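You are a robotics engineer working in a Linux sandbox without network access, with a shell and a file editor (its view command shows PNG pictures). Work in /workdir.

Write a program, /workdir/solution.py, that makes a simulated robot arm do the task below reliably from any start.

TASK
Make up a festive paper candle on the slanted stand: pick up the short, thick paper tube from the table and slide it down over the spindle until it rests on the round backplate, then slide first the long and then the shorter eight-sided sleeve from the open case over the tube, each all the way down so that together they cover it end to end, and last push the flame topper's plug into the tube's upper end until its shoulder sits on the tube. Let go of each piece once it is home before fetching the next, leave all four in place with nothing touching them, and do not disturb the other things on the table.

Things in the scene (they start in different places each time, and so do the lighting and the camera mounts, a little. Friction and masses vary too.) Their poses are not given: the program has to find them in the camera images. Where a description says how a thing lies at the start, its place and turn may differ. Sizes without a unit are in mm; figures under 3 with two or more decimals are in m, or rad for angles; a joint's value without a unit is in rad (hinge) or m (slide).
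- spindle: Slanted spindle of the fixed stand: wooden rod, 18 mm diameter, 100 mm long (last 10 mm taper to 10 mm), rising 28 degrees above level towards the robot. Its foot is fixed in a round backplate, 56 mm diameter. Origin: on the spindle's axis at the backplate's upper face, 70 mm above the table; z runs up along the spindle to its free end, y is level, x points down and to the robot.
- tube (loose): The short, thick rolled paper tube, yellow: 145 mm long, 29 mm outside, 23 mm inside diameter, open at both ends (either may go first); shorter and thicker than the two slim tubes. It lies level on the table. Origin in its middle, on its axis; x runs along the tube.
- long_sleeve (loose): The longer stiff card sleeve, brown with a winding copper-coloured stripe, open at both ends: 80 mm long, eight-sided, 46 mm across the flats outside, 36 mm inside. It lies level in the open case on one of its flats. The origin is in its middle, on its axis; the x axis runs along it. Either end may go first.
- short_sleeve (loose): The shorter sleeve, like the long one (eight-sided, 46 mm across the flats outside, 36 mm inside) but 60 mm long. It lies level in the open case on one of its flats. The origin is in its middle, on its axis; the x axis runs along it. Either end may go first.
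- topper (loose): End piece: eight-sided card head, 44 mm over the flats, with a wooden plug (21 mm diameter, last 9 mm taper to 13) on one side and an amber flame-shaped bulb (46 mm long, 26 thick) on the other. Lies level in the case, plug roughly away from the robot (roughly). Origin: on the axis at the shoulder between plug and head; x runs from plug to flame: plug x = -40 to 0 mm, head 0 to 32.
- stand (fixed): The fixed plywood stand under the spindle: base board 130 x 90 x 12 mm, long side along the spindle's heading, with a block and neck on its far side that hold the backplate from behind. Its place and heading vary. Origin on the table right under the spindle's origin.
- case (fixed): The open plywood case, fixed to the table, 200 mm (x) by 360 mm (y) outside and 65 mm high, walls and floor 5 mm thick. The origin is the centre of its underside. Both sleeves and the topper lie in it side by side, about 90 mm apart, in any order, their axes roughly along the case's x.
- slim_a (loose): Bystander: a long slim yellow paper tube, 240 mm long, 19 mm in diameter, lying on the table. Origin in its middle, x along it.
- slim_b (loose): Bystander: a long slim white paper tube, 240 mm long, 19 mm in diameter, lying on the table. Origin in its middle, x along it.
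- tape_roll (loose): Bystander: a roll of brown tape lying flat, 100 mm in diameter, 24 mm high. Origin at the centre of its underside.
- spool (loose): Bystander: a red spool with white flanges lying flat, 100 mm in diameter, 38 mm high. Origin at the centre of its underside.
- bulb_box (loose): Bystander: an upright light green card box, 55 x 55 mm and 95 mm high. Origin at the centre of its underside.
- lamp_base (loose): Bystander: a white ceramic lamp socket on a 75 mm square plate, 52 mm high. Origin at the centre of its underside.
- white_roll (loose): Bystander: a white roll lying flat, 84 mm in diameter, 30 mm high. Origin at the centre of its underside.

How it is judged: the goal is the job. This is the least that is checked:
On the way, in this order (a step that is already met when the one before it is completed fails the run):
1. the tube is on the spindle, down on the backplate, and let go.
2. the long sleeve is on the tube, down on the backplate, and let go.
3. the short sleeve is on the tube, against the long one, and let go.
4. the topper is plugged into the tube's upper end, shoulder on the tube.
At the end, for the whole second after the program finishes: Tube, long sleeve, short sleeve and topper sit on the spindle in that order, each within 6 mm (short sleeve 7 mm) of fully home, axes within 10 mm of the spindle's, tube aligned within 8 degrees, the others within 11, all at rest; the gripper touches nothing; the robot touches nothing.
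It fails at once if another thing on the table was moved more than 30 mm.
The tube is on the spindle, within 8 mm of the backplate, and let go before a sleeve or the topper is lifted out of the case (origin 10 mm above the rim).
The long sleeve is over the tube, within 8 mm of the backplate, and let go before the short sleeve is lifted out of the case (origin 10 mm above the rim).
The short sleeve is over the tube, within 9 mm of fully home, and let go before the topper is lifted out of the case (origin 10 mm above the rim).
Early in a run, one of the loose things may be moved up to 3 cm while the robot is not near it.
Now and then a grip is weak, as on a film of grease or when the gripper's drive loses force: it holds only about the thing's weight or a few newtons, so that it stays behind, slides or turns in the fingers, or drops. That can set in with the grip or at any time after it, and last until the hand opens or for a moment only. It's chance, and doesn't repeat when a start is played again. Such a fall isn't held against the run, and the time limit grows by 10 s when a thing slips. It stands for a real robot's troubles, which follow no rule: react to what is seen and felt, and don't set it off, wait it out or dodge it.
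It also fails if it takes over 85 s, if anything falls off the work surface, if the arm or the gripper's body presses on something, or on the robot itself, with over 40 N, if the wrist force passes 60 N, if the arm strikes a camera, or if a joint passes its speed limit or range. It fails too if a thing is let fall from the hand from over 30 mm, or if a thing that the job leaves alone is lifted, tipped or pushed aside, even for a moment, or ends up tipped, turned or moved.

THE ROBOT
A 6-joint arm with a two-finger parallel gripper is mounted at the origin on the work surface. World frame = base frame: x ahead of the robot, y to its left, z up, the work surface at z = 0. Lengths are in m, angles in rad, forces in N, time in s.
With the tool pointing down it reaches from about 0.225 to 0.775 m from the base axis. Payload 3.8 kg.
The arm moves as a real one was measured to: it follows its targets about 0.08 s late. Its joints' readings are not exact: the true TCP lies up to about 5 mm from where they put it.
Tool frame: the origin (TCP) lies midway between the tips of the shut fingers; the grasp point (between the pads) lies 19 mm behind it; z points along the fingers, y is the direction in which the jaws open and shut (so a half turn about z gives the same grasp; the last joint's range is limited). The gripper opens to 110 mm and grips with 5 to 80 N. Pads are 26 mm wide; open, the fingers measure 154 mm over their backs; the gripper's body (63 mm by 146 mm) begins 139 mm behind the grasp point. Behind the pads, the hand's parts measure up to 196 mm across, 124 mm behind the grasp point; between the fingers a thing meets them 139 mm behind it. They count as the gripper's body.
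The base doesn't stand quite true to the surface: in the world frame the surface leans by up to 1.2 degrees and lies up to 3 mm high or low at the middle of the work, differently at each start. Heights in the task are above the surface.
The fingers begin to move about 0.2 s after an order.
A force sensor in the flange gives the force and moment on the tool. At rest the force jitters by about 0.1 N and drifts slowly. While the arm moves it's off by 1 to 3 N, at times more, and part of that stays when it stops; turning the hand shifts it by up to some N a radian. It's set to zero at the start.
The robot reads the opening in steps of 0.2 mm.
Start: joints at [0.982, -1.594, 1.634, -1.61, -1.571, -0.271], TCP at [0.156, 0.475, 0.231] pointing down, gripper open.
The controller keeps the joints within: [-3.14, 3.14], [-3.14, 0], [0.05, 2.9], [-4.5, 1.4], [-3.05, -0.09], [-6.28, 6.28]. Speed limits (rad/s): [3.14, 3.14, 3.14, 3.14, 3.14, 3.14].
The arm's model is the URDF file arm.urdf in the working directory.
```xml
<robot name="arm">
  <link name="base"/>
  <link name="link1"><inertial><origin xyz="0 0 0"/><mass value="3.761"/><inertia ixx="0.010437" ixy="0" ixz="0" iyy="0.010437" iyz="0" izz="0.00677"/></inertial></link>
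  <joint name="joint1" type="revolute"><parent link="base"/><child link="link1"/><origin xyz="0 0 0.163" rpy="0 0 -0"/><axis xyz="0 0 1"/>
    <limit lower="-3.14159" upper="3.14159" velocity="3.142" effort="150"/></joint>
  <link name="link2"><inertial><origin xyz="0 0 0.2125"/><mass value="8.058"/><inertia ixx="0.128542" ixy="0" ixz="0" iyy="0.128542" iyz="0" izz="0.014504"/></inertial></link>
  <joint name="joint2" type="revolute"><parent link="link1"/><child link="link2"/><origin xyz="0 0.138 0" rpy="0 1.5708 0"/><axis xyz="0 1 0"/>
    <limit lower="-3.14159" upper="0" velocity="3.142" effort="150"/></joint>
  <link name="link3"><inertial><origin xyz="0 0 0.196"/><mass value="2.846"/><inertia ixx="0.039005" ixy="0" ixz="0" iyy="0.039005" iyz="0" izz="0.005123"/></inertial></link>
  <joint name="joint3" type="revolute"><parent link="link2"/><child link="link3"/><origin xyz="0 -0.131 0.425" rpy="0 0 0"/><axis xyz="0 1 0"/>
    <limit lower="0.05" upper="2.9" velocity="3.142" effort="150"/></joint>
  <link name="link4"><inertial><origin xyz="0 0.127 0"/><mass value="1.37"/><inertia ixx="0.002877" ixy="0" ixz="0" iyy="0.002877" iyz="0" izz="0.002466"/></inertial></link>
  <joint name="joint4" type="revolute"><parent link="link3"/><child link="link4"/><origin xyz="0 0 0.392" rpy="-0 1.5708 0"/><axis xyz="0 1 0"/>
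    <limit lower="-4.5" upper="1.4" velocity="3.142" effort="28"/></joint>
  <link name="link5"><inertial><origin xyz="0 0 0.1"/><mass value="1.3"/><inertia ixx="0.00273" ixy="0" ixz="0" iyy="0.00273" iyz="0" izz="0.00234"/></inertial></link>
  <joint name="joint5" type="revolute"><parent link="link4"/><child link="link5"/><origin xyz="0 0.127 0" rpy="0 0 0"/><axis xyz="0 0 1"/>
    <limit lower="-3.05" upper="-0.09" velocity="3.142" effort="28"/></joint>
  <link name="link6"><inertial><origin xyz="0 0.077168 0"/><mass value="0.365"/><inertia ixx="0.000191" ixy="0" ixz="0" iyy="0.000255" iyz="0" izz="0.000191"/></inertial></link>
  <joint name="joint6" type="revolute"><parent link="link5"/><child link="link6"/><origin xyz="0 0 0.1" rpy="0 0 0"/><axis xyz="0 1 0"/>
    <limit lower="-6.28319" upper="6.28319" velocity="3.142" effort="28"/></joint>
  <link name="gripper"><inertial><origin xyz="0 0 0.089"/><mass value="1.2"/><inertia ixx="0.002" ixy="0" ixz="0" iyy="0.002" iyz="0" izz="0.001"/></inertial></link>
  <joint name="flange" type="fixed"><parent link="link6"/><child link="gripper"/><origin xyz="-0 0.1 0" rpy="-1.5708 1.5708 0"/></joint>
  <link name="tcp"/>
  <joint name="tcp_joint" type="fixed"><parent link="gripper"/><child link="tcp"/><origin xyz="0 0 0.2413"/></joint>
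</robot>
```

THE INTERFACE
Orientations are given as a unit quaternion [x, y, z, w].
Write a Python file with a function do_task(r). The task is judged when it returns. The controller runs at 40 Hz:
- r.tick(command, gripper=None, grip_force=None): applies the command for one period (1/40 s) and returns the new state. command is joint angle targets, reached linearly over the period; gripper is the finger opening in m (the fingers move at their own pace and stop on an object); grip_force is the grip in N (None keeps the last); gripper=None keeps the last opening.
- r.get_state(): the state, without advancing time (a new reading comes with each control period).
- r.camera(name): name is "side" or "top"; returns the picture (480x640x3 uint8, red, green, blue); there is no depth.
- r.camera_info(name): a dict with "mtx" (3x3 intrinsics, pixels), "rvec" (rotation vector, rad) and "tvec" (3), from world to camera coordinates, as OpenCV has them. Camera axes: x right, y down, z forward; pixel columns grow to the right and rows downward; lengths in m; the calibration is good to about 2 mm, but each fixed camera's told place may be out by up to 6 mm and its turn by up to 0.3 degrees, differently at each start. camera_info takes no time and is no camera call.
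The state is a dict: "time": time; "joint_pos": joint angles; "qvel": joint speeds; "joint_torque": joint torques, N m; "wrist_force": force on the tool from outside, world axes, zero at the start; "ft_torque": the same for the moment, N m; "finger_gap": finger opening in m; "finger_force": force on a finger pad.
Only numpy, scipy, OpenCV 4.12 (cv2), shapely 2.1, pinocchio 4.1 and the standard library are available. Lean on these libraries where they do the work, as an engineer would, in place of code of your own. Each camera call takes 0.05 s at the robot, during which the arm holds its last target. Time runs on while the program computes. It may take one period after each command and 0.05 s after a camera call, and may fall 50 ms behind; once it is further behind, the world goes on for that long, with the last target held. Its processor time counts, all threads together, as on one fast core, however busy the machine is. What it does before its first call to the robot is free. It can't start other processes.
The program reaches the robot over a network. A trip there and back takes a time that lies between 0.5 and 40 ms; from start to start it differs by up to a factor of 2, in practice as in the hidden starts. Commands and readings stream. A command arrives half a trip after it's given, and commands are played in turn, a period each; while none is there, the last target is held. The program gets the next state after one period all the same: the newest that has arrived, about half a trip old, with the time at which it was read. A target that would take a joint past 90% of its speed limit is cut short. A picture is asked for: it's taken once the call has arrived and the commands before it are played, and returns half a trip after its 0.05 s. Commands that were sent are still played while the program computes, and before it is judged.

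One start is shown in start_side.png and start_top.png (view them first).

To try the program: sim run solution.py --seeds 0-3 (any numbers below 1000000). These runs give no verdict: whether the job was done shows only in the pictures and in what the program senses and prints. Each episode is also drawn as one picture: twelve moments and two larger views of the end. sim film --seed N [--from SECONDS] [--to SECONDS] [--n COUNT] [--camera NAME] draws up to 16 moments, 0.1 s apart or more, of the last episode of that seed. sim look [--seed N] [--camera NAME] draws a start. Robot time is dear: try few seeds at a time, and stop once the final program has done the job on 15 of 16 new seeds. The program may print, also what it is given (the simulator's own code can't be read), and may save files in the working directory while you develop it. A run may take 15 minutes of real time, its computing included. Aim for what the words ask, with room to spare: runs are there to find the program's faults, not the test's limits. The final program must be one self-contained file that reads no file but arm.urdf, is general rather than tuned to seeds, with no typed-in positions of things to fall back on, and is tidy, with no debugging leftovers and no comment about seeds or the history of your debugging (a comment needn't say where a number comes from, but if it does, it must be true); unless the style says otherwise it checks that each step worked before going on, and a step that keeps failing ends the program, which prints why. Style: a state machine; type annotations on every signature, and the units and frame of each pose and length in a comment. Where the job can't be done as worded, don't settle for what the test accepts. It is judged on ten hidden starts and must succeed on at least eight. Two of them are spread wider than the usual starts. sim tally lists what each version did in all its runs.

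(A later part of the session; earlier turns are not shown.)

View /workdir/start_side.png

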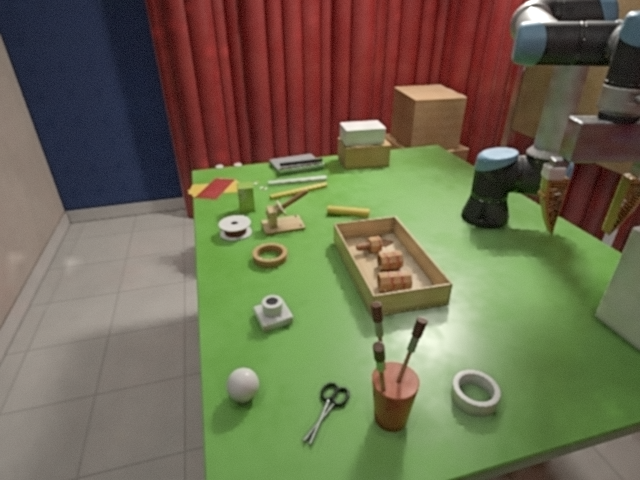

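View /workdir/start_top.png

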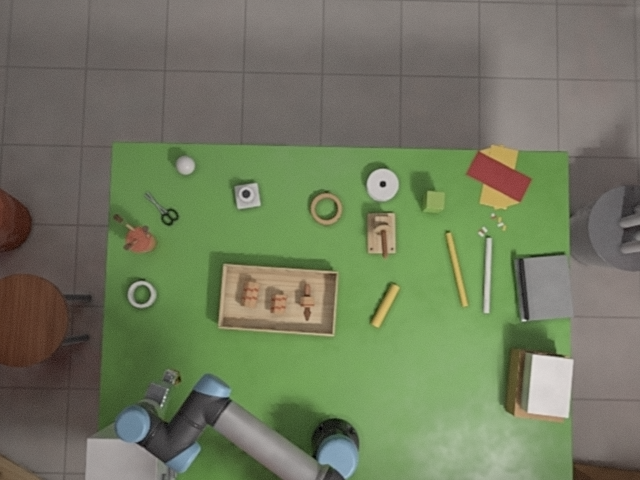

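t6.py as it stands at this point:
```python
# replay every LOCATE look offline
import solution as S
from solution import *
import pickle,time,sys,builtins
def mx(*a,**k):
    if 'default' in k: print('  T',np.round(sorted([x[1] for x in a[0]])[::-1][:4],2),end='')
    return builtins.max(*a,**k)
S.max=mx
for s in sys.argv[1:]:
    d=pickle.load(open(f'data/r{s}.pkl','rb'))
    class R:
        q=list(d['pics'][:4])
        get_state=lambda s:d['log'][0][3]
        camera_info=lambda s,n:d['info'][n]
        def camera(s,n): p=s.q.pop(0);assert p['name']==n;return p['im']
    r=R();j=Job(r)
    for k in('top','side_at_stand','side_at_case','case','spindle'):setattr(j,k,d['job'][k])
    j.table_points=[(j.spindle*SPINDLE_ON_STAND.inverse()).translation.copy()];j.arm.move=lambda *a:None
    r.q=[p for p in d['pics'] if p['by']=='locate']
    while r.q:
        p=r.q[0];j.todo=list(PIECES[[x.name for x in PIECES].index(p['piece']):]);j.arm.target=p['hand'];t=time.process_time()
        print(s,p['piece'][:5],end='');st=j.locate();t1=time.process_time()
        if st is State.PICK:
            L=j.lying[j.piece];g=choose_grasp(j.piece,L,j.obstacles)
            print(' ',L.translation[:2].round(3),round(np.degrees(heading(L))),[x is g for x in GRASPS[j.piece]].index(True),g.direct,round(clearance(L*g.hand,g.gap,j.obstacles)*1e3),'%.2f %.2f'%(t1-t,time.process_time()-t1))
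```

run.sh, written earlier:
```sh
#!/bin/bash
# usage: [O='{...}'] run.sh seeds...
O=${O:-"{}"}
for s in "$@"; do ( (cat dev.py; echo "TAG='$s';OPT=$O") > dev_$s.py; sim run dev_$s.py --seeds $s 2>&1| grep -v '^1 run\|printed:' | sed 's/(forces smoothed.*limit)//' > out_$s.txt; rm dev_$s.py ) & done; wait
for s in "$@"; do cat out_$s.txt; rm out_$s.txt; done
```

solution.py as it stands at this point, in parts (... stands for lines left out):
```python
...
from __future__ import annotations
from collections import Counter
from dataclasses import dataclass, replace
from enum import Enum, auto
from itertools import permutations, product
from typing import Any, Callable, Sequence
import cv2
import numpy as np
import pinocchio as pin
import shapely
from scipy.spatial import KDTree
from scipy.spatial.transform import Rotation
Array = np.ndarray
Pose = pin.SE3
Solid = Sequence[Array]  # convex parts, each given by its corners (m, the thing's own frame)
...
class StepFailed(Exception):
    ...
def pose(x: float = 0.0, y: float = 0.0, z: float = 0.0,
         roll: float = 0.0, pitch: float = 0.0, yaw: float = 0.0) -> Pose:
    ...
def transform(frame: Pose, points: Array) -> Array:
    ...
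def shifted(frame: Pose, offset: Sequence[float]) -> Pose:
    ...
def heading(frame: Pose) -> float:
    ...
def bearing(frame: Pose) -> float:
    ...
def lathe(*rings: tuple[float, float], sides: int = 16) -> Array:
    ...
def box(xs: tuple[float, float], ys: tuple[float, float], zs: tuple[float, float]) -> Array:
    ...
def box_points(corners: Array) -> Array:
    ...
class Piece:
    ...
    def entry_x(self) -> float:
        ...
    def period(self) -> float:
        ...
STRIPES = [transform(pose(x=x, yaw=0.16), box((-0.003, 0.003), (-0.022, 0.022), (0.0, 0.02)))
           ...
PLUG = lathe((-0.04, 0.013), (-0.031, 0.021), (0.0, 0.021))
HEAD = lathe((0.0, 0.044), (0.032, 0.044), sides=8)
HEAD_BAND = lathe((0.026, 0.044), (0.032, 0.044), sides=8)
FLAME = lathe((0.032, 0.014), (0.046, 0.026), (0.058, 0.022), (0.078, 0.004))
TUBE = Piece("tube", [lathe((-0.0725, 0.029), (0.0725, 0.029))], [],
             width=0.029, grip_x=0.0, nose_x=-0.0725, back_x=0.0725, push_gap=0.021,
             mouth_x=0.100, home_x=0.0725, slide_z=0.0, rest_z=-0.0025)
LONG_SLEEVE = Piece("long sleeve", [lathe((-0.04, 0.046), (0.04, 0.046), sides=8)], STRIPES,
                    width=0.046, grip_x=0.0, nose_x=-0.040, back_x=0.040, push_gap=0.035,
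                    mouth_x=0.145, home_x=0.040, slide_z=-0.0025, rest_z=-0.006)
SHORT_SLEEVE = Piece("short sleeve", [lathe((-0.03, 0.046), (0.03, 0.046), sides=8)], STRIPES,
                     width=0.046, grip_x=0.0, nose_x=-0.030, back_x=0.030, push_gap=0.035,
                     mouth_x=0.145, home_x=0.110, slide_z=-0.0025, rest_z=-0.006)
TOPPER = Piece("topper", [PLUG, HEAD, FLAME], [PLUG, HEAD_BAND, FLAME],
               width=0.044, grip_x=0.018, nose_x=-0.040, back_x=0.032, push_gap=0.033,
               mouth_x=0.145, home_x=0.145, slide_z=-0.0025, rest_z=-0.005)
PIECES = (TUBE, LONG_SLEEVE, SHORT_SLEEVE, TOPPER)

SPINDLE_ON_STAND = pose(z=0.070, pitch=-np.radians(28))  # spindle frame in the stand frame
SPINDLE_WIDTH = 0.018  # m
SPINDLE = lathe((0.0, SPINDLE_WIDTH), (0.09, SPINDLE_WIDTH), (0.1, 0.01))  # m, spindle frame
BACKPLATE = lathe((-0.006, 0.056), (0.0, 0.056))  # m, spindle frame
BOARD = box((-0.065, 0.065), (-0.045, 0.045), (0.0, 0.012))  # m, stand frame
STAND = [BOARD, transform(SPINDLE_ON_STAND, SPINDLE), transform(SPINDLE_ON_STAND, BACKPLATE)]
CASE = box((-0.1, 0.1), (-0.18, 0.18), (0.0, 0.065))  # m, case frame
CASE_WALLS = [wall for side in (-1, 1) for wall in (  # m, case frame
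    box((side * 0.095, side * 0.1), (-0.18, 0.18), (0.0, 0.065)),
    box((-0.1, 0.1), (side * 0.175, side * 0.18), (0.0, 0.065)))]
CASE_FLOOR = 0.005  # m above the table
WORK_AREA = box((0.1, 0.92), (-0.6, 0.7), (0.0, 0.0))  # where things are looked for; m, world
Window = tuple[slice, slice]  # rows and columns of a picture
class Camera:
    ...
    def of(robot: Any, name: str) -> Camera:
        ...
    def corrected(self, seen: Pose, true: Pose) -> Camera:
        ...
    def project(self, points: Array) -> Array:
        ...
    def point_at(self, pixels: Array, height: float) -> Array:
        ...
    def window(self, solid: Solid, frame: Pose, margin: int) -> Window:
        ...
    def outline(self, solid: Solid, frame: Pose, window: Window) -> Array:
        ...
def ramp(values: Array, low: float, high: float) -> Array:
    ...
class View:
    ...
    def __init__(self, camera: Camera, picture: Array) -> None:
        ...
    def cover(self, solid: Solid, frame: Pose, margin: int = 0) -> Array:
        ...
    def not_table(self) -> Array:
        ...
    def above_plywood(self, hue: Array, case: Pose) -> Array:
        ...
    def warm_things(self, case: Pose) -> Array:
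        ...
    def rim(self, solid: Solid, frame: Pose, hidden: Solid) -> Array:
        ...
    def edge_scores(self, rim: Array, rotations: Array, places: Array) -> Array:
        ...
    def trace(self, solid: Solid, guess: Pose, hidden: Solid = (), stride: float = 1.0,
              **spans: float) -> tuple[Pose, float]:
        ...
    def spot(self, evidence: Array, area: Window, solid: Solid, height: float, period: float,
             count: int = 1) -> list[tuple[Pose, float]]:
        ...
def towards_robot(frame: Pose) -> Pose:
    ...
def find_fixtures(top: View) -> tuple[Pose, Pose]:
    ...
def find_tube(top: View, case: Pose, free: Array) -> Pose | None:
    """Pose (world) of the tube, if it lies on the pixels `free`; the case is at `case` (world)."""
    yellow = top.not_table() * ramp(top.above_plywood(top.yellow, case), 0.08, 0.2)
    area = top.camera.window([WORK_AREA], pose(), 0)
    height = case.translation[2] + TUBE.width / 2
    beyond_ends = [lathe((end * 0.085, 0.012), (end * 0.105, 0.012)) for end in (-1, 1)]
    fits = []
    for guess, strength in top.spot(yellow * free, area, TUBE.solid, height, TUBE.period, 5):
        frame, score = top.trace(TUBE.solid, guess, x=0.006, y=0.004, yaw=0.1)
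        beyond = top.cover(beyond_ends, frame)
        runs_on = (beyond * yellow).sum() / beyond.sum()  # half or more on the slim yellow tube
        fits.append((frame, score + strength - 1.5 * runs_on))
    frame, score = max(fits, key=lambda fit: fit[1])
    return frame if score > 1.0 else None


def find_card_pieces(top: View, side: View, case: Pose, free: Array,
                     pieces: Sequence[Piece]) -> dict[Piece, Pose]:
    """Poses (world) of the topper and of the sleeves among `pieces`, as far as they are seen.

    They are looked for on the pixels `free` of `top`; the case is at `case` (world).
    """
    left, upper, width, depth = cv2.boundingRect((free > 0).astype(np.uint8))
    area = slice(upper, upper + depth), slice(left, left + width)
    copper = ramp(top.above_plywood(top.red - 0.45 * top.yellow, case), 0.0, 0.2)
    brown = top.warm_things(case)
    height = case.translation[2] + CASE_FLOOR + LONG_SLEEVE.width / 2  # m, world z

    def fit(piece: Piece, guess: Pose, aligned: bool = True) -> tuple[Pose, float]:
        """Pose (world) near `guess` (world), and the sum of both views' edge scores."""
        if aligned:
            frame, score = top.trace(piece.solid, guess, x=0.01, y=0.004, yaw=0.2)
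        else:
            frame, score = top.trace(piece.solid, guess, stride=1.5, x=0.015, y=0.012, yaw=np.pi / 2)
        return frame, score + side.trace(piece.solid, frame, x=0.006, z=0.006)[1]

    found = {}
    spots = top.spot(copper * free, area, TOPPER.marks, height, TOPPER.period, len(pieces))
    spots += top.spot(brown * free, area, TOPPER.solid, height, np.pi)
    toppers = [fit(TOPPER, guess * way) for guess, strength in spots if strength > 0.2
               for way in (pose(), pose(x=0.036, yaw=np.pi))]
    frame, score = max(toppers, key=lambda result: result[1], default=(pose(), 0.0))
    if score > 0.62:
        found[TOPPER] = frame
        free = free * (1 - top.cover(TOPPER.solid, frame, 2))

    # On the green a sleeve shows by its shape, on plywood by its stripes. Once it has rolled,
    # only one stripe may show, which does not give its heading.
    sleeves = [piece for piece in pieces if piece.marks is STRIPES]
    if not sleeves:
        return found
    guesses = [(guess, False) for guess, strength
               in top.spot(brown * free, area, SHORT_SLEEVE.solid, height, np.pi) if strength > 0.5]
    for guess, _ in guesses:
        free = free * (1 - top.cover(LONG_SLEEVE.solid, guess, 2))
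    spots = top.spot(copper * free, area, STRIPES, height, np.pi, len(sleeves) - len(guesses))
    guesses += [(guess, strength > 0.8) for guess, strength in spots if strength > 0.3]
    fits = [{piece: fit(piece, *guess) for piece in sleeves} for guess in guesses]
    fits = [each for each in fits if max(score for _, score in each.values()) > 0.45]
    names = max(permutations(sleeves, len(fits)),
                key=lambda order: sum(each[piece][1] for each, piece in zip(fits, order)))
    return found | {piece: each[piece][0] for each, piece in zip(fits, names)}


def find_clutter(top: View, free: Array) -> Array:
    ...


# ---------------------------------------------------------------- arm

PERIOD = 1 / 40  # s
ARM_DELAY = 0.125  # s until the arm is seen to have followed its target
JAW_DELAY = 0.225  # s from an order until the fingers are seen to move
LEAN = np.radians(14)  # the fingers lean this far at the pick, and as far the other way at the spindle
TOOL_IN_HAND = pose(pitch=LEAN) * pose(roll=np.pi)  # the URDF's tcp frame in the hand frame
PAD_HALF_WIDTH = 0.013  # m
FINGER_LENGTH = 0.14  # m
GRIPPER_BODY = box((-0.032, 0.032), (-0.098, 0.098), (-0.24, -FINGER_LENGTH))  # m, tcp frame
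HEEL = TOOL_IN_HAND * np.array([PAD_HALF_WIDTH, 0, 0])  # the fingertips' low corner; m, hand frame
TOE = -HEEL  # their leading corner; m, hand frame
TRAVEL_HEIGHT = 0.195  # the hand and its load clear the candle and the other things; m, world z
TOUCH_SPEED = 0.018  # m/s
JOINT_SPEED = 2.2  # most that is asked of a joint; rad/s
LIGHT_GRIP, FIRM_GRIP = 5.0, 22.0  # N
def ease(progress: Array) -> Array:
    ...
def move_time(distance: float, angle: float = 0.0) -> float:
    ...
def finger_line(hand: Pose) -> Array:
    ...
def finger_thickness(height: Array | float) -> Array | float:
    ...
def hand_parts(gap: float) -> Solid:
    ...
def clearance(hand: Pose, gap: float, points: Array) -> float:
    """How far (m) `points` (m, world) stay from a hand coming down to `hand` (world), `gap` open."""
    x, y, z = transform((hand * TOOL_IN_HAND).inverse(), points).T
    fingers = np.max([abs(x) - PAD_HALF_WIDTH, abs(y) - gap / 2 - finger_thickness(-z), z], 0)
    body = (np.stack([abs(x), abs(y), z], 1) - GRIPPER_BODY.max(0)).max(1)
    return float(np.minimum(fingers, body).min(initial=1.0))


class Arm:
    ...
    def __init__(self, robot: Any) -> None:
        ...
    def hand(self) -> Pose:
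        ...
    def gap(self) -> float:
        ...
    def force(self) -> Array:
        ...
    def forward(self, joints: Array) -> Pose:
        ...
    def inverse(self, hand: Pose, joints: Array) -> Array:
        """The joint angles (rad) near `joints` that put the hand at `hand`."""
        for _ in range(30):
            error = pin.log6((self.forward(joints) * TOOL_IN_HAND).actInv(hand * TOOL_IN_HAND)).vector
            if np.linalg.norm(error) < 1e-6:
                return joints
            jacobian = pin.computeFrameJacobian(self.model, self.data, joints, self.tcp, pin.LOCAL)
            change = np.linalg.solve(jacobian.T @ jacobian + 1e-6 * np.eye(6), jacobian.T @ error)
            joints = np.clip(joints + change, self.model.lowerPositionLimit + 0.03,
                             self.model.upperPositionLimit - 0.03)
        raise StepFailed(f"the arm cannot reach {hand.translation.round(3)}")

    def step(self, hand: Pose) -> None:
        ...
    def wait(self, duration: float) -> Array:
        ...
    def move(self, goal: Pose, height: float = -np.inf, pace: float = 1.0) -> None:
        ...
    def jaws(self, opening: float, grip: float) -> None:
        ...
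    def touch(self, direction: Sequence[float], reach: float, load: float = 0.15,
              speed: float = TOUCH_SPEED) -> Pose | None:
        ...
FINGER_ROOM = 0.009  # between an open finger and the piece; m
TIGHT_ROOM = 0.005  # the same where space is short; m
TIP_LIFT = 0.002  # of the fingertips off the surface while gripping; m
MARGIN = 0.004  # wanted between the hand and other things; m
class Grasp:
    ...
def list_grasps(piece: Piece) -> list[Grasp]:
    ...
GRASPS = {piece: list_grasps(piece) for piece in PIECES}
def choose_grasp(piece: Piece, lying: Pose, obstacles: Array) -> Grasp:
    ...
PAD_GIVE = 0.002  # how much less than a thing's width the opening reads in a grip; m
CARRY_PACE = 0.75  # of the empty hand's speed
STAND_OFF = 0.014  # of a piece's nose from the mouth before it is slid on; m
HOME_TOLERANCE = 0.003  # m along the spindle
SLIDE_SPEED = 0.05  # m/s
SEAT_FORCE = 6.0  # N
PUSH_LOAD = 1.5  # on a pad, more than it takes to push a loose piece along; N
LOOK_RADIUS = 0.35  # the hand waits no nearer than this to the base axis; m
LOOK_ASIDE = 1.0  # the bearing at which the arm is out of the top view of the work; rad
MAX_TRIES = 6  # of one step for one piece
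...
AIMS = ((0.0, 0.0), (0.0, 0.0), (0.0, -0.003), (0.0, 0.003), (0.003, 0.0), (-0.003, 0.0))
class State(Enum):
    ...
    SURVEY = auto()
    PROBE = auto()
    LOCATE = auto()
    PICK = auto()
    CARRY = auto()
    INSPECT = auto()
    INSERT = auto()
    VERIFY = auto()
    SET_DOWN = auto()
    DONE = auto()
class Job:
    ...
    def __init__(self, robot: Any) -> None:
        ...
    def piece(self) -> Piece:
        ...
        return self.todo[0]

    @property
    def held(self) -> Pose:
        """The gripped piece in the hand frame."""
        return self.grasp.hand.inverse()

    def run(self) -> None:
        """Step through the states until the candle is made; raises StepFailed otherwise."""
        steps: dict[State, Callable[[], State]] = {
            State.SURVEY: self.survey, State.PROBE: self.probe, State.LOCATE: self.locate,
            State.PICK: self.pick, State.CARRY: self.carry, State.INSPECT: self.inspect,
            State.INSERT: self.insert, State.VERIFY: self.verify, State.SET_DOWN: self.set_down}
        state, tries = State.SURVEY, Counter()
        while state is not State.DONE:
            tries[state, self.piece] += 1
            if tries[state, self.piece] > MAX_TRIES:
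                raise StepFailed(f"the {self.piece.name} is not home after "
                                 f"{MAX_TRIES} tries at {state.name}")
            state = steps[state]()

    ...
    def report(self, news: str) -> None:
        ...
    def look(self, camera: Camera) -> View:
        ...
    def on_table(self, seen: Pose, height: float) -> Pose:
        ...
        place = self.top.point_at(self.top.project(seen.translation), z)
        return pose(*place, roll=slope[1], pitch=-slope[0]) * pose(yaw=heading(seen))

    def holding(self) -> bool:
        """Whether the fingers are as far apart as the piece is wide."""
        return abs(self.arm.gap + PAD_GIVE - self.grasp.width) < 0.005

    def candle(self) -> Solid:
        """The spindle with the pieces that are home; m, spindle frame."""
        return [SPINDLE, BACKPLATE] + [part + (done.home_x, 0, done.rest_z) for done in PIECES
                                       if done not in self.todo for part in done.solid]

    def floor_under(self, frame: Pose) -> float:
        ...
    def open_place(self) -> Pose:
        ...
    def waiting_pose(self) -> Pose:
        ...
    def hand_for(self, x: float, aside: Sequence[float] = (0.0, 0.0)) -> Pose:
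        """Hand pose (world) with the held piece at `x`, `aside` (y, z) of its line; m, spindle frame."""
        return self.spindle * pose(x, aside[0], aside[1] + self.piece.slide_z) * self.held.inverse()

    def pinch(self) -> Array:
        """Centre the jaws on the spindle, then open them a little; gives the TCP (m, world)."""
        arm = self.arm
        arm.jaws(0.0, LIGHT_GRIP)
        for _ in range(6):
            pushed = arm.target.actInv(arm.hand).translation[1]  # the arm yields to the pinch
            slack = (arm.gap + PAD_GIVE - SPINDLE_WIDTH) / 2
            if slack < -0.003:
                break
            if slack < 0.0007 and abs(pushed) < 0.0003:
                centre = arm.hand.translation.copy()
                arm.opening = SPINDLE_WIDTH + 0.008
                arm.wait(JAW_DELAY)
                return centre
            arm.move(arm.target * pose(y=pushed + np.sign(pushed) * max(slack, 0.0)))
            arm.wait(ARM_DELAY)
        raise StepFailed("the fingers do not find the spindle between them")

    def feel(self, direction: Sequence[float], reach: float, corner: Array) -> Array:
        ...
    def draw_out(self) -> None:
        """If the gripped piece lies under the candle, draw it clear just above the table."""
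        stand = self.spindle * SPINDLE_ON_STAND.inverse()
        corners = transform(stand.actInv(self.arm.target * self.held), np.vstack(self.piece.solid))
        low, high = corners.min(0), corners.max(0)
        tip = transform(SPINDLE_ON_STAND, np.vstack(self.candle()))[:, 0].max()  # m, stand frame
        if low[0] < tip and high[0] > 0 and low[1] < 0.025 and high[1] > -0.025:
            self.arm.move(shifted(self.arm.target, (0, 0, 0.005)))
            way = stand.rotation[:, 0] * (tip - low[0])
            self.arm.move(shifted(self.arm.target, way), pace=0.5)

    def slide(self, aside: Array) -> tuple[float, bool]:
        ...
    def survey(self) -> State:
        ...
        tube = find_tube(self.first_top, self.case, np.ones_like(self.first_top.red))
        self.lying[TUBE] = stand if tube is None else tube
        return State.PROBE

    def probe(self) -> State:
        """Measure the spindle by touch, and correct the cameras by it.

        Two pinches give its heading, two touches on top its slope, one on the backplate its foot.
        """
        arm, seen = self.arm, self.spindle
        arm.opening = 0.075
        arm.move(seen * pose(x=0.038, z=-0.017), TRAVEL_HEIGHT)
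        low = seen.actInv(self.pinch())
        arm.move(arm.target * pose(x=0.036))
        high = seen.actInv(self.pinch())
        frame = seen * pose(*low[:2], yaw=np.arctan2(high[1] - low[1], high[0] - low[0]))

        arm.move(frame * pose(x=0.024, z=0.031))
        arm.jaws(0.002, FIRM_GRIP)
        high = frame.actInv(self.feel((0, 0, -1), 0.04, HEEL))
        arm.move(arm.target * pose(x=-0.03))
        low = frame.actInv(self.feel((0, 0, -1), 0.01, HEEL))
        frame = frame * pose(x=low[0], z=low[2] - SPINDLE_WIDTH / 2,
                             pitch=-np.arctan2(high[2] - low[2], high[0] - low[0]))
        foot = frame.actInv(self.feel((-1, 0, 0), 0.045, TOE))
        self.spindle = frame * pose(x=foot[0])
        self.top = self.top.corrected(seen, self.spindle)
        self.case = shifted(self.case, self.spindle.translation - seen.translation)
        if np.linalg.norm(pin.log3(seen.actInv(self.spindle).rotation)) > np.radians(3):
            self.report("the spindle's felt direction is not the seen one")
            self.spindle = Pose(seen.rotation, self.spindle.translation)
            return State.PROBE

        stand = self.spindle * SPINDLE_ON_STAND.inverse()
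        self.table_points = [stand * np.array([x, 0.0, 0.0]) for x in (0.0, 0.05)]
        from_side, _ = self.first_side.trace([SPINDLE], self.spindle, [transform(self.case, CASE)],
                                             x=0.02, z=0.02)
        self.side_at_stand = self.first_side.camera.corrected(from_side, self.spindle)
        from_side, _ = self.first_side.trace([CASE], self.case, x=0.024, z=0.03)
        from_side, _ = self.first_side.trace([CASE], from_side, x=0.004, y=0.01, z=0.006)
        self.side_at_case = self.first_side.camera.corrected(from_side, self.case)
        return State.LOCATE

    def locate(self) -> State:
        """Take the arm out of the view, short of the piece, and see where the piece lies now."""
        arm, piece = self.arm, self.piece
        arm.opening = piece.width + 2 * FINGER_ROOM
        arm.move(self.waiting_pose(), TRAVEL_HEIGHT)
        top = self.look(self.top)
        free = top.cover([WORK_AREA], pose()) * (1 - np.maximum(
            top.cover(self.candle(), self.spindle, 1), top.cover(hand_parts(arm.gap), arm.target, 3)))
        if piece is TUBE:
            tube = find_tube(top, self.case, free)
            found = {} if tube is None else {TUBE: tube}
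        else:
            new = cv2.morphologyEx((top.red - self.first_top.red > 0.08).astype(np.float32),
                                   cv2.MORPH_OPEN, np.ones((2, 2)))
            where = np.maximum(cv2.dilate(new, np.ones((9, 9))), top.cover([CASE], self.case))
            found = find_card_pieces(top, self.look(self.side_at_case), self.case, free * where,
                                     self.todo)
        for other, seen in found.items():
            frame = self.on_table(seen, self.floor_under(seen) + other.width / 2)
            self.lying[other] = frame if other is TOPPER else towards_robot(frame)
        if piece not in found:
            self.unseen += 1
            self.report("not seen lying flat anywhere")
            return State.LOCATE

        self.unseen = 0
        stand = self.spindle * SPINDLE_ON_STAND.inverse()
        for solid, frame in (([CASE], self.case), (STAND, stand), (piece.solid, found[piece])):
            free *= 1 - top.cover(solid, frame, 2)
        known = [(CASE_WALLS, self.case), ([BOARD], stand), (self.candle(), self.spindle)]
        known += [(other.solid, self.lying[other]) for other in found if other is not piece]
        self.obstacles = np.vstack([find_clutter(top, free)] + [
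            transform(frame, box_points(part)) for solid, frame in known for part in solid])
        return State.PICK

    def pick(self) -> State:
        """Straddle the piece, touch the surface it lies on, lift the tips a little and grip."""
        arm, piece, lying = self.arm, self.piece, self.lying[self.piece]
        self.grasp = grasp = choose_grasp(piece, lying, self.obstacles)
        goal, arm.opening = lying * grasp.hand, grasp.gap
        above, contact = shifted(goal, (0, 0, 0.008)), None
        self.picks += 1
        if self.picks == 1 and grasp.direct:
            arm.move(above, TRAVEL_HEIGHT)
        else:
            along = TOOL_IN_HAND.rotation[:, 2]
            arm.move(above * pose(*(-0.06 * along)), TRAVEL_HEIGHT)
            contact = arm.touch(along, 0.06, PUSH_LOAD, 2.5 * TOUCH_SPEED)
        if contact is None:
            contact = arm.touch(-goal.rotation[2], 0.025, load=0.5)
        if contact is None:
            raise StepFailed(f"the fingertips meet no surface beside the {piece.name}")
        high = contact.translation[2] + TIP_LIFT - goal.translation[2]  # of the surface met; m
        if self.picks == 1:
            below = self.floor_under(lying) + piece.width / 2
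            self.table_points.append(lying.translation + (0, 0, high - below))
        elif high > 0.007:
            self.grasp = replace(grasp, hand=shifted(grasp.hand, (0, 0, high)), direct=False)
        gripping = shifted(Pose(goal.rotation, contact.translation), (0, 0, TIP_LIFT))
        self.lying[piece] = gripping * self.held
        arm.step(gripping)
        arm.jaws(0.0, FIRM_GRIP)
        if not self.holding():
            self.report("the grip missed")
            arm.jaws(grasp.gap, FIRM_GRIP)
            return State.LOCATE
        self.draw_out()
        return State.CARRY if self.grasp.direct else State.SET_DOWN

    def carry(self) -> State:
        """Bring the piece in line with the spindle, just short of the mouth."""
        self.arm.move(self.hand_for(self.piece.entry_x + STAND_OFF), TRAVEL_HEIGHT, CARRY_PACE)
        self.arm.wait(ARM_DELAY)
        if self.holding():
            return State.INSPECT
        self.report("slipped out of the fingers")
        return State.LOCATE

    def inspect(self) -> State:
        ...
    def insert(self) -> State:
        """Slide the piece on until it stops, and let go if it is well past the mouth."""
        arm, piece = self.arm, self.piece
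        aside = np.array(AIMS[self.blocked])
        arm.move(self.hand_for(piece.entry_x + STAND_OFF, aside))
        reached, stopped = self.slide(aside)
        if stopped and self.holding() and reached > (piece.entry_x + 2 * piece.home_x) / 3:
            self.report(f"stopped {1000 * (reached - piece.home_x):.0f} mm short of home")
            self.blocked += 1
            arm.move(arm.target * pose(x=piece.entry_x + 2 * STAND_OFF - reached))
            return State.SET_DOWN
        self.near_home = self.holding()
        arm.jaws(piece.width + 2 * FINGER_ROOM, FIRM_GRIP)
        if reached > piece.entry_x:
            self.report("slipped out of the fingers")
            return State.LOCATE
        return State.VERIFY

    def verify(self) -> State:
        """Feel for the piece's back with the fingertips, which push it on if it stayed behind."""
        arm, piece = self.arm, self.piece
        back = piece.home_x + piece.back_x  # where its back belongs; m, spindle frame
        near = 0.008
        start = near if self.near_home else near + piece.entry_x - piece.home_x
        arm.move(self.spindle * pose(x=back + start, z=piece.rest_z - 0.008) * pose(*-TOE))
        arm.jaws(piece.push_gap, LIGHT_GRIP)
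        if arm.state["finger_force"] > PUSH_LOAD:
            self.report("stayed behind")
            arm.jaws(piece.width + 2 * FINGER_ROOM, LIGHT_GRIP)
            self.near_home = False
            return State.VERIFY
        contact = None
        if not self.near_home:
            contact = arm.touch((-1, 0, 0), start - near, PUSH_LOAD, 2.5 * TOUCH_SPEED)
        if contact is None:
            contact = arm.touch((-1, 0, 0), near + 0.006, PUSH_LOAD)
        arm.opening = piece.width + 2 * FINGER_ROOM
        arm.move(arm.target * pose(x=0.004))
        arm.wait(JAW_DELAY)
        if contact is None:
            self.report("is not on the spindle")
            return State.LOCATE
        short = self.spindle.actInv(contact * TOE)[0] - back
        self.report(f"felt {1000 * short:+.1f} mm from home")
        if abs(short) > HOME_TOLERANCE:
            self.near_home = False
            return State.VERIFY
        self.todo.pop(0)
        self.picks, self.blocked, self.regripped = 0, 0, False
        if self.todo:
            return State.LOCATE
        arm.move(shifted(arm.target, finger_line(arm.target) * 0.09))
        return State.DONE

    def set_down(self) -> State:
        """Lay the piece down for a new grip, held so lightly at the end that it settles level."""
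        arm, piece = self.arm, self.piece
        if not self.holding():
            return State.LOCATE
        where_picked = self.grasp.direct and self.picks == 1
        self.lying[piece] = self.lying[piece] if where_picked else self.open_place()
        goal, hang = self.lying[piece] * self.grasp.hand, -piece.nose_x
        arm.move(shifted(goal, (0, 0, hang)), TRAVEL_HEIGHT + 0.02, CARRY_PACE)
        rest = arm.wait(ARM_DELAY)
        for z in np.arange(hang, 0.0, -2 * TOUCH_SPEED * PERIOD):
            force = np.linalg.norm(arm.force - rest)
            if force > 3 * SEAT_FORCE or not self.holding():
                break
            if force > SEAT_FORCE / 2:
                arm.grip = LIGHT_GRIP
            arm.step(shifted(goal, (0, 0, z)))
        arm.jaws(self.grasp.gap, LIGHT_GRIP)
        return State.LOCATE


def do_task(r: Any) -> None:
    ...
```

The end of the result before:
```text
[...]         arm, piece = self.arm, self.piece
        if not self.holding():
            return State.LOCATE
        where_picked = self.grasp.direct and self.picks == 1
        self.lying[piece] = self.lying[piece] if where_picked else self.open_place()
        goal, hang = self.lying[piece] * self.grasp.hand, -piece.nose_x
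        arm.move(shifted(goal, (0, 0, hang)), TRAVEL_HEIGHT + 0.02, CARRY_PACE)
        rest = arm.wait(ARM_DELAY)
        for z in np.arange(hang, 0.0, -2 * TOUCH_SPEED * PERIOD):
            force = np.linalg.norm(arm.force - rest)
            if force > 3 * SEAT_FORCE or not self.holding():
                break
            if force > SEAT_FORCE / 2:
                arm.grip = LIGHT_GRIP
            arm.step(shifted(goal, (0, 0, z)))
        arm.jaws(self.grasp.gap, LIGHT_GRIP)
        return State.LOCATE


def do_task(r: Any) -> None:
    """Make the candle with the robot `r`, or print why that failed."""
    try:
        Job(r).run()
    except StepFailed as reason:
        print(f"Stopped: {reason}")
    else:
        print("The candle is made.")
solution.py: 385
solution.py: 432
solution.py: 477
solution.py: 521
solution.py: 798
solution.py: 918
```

```bash
cd /workdir; python3 - <<'E'
s=open('solution.py').read()
def cut(a,b,new):
    global s
    i=s.index(a); j=s.index(b,i) if b else len(s); s=s[:i]+new+s[j:]
def rep(a,b):
    global s
    assert a in s,a; s=s.replace(a,b)
rep("np.pi, len(sleeves) - len(guesses))","np.pi, len(sleeves))")
rep("    fits = [each for each in fits if max(score for _, score in each.values()) > 0.45]\n","""    scores = [max(score for _, score in each.values()) for each in fits]
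    fits = [fits[i] for i in np.argsort(scores)[-len(sleeves):] if scores[i] > 0.45]
""")
rep("            frame, score = top.trace(piece.solid, guess, stride=1.5, x=0.015, y=0.012, yaw=np.pi / 2)","            frame, score = top.trace(piece.solid, guess, stride=1.5,\n                                     x=0.015, y=0.012, yaw=np.pi / 2)")
rep("LEAN = np.radians(14)  # the fingers lean this far at the pick, and as far the other way at the spindle","LEAN = np.radians(14)  # of the fingers at the pick, and the other way at the spindle; rad")
rep('"""How far (m) `points` (m, world) stay from a hand coming down to `hand` (world), `gap` open."""','"""How far (m) `points` (m, world) stay from a hand coming down to `hand` (world).\n\n    Its fingers are `gap` (m) apart, and the space between them counts as part of it.\n    """')
rep("""        for _ in range(30):
            error = pin.log6((self.forward(joints) * TOOL_IN_HAND).actInv(hand * TOOL_IN_HAND)).vector""","""        tool = hand * TOOL_IN_HAND
        for _ in range(30):
            error = pin.log6((self.forward(joints) * TOOL_IN_HAND).actInv(tool)).vector""")
rep('"""Hand pose (world) with the held piece at `x`, `aside` (y, z) of its line; m, spindle frame."""','"""Hand pose (world) that holds the piece at `x` and `aside` (y, z) of its line.\n\n        Both are in m, in the spindle frame.\n        """')
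rep('''    def candle(self)''','''    def empty(self) -> bool:
        """Whether the fingers have shut on nothing."""
        return self.arm.gap < 0.006

    def lost_grip(self) -> State:
        """The state that follows when the grip has changed in mid-air."""
        self.arm.wait(JAW_DELAY)
        self.report("slipped out of the fingers" if self.empty() else "slipped in the fingers")
        return State.LOCATE if self.empty() else State.SET_DOWN

    def candle(self)''')
rep('''        if self.holding():
            return State.INSPECT
        self.report("slipped out of the fingers")
        return State.LOCATE
''','''        return State.INSPECT if self.holding() else self.lost_grip()
''')
cut("        self.near_home = self.holding()","        return State.VERIFY\n\n    def verify",'''        if reached > piece.entry_x:
            return self.lost_grip()
        self.near_home = self.holding()
        arm.jaws(piece.width + 2 * FINGER_ROOM, FIRM_GRIP)
''')
rep("        if not self.holding():\n            return State.LOCATE\n        where_picked","        arm.wait(ARM_DELAY)\n        if self.empty():\n            return self.lost_grip()\n        where_picked")
rep("        goal, hang = self.lying[piece] * self.grasp.hand, -piece.nose_x\n","""        goal = self.lying[piece] * self.grasp.hand  # world
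        length = np.ptp(np.vstack(piece.solid)[:, 0])  # m
        hang = length / 2 if self.holding() else length  # how far it may hang down; m
""")
rep("force > 3 * SEAT_FORCE or not self.holding():","force > 3 * SEAT_FORCE or self.empty():")
rep("slack < 0.0007 and","slack < 0.0015 and")
rep('''        if np.linalg.norm(pin.log3(seen.actInv(self.spindle).rotation)) > np.radians(3):
            self.report("the spindle's felt direction is not the seen one")
''','''        error = seen.actInv(self.spindle)  # a touch on the tapered end would spoil the slope
        if np.linalg.norm(pin.log3(error.rotation)) > 0.05 or error.translation[0] < -0.015:
            self.report("the spindle is not felt where it was seen; feeling again")
''')
rep("its slope, one on the backplate its foot.\n","its slope, one on the backplate its foot.\n        `seen` and `frame` are ever better spindle frames (world); felt points are in m in them.\n")
cut("        free = top.cover([WORK_AREA]","        if piece is TUBE:\n            tube = find_tube(top","""        free = top.cover([WORK_AREA], pose())  # the pixels that may show a lying piece
        free *= 1 - top.cover(self.candle(), self.spindle, 1)
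        free *= 1 - top.cover(hand_parts(arm.gap), arm.target, 3)
""")
rep("out of the view, short of the piece, and see where the piece lies now.","out of the view, and see where the piece lies now and what is near it.")
rep("        goal, arm.opening = lying * grasp.hand, grasp.gap\n        above, contact = shifted(goal, (0, 0, 0.008)), None\n","        arm.opening = grasp.gap\n        goal = lying * grasp.hand  # this and the other poses here: the hand in the world\n        above, contact = shifted(goal, (0, 0, 0.008)), None\n")
rep("        else:\n            along = TOOL_IN_HAND.rotation[:, 2]\n","        else:  # it may lie awkwardly, so feel the way down\n            along = TOOL_IN_HAND.rotation[:, 2]\n")
rep("        near = 0.008\n","        near = 0.008  # behind there, where the slow touch starts; m\n")
rep("# the arm yields to the pinch","# the arm yields; m, hand y")
rep("SPINDLE_WIDTH) / 2\n            if slack","SPINDLE_WIDTH) / 2  # m\n            if slack")
rep("    height = case.translation[2] + TUBE.width / 2\n    beyond_ends = [lathe((end * 0.085, 0.012), (end * 0.105, 0.012)) for end in (-1, 1)]","    height = case.translation[2] + TUBE.width / 2  # m, world z\n    beyond_ends = [lathe((end * 0.085, 0.012), (end * 0.105, 0.012))  # m, piece frame\n                   for end in (-1, 1)]")
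rep("STAND = [BOARD, transform(SPINDLE_ON_STAND, SPINDLE), transform(SPINDLE_ON_STAND, BACKPLATE)]","STAND = [BOARD, transform(SPINDLE_ON_STAND, SPINDLE),  # m, stand frame\n         transform(SPINDLE_ON_STAND, BACKPLATE)]")
rep('''    def run(self)''','''    @property
    def stand(self) -> Pose:
        """The stand frame in the world."""
        return self.spindle * SPINDLE_ON_STAND.inverse()

    def run(self)''')
s=s.replace("        stand = self.spindle * SPINDLE_ON_STAND.inverse()\n","")
rep("        corners = transform(stand.actInv(self.arm.target * self.held), np.vstack(self.piece.solid))","        corners = transform(self.stand.actInv(self.arm.target * self.held),\n                            np.vstack(self.piece.solid))  # m, stand frame")
rep("way = stand.rotation[:, 0] * (tip - low[0])","way = self.stand.rotation[:, 0] * (tip - low[0])  # m, world")
rep("[stand * np.array","[self.stand * np.array")
rep("(STAND, stand), (piece","(STAND, self.stand), (piece");rep("([BOARD], stand)","([BOARD], self.stand)")
open('solution.py','w').write(s)
E
awk 'length>100{print FILENAME": "FNR}' solution.py; grep -n '[^._a-z]stand[.,)]' solution.py | tail -8
OMP_NUM_THREADS=1 python3 t6.py 3 6 | cut -c1-100; sim film --seed 14 --from 0 --to 10.5 --n 8 --camera top
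(O="{('carry','short sleeve'):(1.0,.4,.003),('carry','topper'):(1.1,.4,.003)}" ./run.sh 9 > o1.txt &
O="{('carry','long sleeve'):(.8,.4,.003),('insert','short sleeve'):(1.15,.3,.003)}" ./run.sh 17 > o2.txt &
O="{('insert','tube'):(.5,.3,.003),('carry','short sleeve'):(.7,.4,.003)}" ./run.sh 20 > o3.txt & wait); cat o[123].txt | grep -v 'seen \[\|slide'
```

```text
340:    """Poses (world) of the case and the stand."""
345:    stand, stand_score = max(
3 tube  [ 0.676 -0.269] -143 0 True 5 0.24 0.00
3 long   T [0.98 0.98 0.85 0.85]  [0.474 0.275] 180 0 True 20 0.55 0.00
3 short  T [0.97 0.97 0.86 0.84]  [0.479 0.463] -173 0 True 19 0.59 0.01
3 toppe  T [0.98 0.84 0.21 0.15]  [0.461 0.366] 176 0 True 47 0.34 0.01
6 tube  [ 0.607 -0.253] -155 0 True 80 0.21 0.00
6 long   T [0.96 0.96 0.82 0.82]  [0.532 0.299] -179 0 True 13 0.44 0.01
6 short  T [1.   1.   0.88 0.88]  [0.564 0.385] 180 0 True 34 0.40 0.00
6 toppe  T [0.97 0.84 0.19 0.15]  [0.547 0.202] 174 0 True 28 0.27 0.01
6 toppe  T [0.79 0.7  0.21 0.15]  [0.508 0.167] -156 6 False 5 0.26 0.01
6 toppe  T [0.92 0.89]  [ 0.38  -0.037] 175 0 True 13 0.24 0.01
picture: /workdir/pics/part_1_14.png
seed 9: stopped at 68.13 s: the program stopped with an error, or used up its computing time (68.13 s, 2.54 s of it while the program computed)
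  peaks : {'wrist_N': 20.18, 'joint_speed': 0.66}
    Traceback (most recent call last):
      File "/workdir/dev_9.py", line 61, in do_task
        try: j.run();print('DONE')
             ~~~~~^^
      File "/workdir/solution.py", line 752, in run
        state = steps[state]()
      File "/workdir/dev_9.py", line 49, in g
        out=f();msg=''
      File "/workdir/solution.py", line 1024, in inspect
        _, elsewhere = side.trace(solid, expected, hidden, 1.5, x=0.01, z=0.014, pitch=0.9)
                       ~~~~~~~~~~^^^^^^^^^^^^^^^^^^^^^^^^^^^^^^^^^^^^^^^^^^^^^^^^^^^^^^^^^^
    TypeError: do_task.<locals>.trace() takes from 3 to 4 positional arguments but 5 were given
       0.0 probe tube [ 6.9  0.1 -1.3] [ 0.  -0.4 -0. ]
       9.9 pick tube [ 0.615 -0.209  0.019] -163  room=62 z=4.2 gap=25.7
     20.6 s  tube: felt -0.6 mm from home
       21.7 pick long sleeve [0.57  0.406 0.029] -179  room=18 z=0.7 gap=45.2
     34.1 s  long sleeve: felt -0.5 mm from home
       35.3 pick short sleeve [0.548 0.312 0.029] -168  room=20 z=1.1 gap=44.2
     40.6 s  short sleeve: slipped out of the fingers
       38.2 carry short sleeve WEAK 0.0
       41.8 pick short sleeve [0.379 0.026 0.027] -165  room=104 z=1.1 gap=44.2
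     53.7 s  short sleeve: felt -0.7 mm from home
       54.8 pick topper [0.56  0.219 0.028] -169  room=23 z=1.2 gap=42.2
     59.9 s  topper: slipped out of the fingers
       57.7 carry topper WEAK 0.0
       61.0 pick topper [0.56  0.218 0.028] -170  room=23 z=1.2 gap=42.2
       65.9 carry topper  F=23
seed 9 drawn, picture: /workdir/pics/film_38_9.png
seed 17: stopped at 95.01 s: out of time (95.01 s, 4.72 s of it while the program computed)
  peaks : {'wrist_N': 20.58, 'joint_speed': 0.66}
       0.0 probe tube [-7.3  7.9  6. ] [ 0.   0.4 -0.1]
       10.5 pick tube [ 0.518 -0.253  0.012] -150  room=52 z=-2.3 gap=25.7
     21.6 s  tube: felt -0.5 mm from home
       22.7 pick long sleeve [0.556 0.374 0.036] 177  room=17 z=8.4 gap=44.2
     28.4 s  long sleeve: slipped out of the fingers
       25.8 carry long sleeve WEAK 0.0
     33.9 s  long sleeve: the grip missed
       29.4 pick long sleeve [0.492 0.243 0.034] 173 ('[-4.5 -0.  13.3] [ 0. -0.  0.]', 0.064, False) room=11 z=8.4 gap=63.7 F=19
     39.5 s  long sleeve: the grip missed
       35.7 pick long sleeve [0.498 0.242 0.034] 171 ('[ 2.1  0.1 15. ] [-11.8 -14.   92.9]', 0.098, False) room=9 z=8.4 gap=97.8 F=28
       40.1 locate long sleeve  F=18
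       41.5 pick long sleeve [0.493 0.24  0.034] 178 ('[13.5 -0.   3.7] [ 0. -0.  0.]', 0.064, False) room=12 z=8.4 gap=43.5
       45.3 set_down long sleeve 
       50.6 pick long sleeve [ 0.362 -0.111  0.021] 163  room=81 z=8.4 gap=44.2
     64.4 s  long sleeve: felt -1.0 mm from home
       65.6 pick short sleeve [0.537 0.179 0.032] -156  room=10 z=4.2 gap=44.2
     72.3 s  short sleeve: stopped 49 mm short of home
       70.5 insert short sleeve WEAK 0.0
       72.7 set_down short sleeve 
       77.5 pick short sleeve [0.552 0.184 0.033] -155  room=14 z=4.2 gap=44.2
     89.4 s  short sleeve: felt -1.0 mm from home
       90.5 pick topper [0.516 0.297 0.033] 167  room=31 z=6.1 gap=42.0
seed 17 drawn, picture: /workdir/pics/film_39_17.png
seed 20: ran (84.08 s, 2.9 s of it while the program computed)
  peaks : {'wrist_N': 15.02, 'joint_speed': 0.67}
       0.0 probe tube [  0.1 -10.5   5.1] [-0.   1.2  0.1]
       9.8 pick tube [ 0.652 -0.198  0.023] -156  room=47 z=8.0 gap=25.7
     15.6 s  tube: slipped out of the fingers
       14.4 insert tube WEAK 0.0
       16.9 pick tube [ 0.412 -0.075  0.016] -177  room=45 z=8.0 gap=25.7
     29.5 s  tube: felt -0.5 mm from home
       30.5 pick long sleeve [0.521 0.28  0.027] 172  room=16 z=-0.5 gap=44.2
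     42.7 s  long sleeve: felt -0.6 mm from home
       43.8 pick short sleeve [0.487 0.19  0.028] -174  room=10 z=-0.2 gap=44.2
     49.1 s  short sleeve: slipped out of the fingers
       46.7 carry short sleeve WEAK 0.0
       50.2 pick short sleeve [0.433 0.056 0.029] 167 ('[ 1.5  1.2 11.2] [-22.6 -26.8 100.6]', 0.07, False) room=-0 z=-0.2 gap=55.9
       54.6 set_down short sleeve 
       60.0 pick short sleeve [ 0.333 -0.179  0.025] 147  room=29 z=-0.2 gap=44.2
     71.8 s  short sleeve: felt -0.4 mm from home
       72.7 pick topper [0.503 0.109 0.028] 178  room=34 z=1.0 gap=42.2
     82.1 s  topper: felt -0.1 mm from home
    DONE
seed 20 drawn, picture: /workdir/pics/film_37_20.png
```

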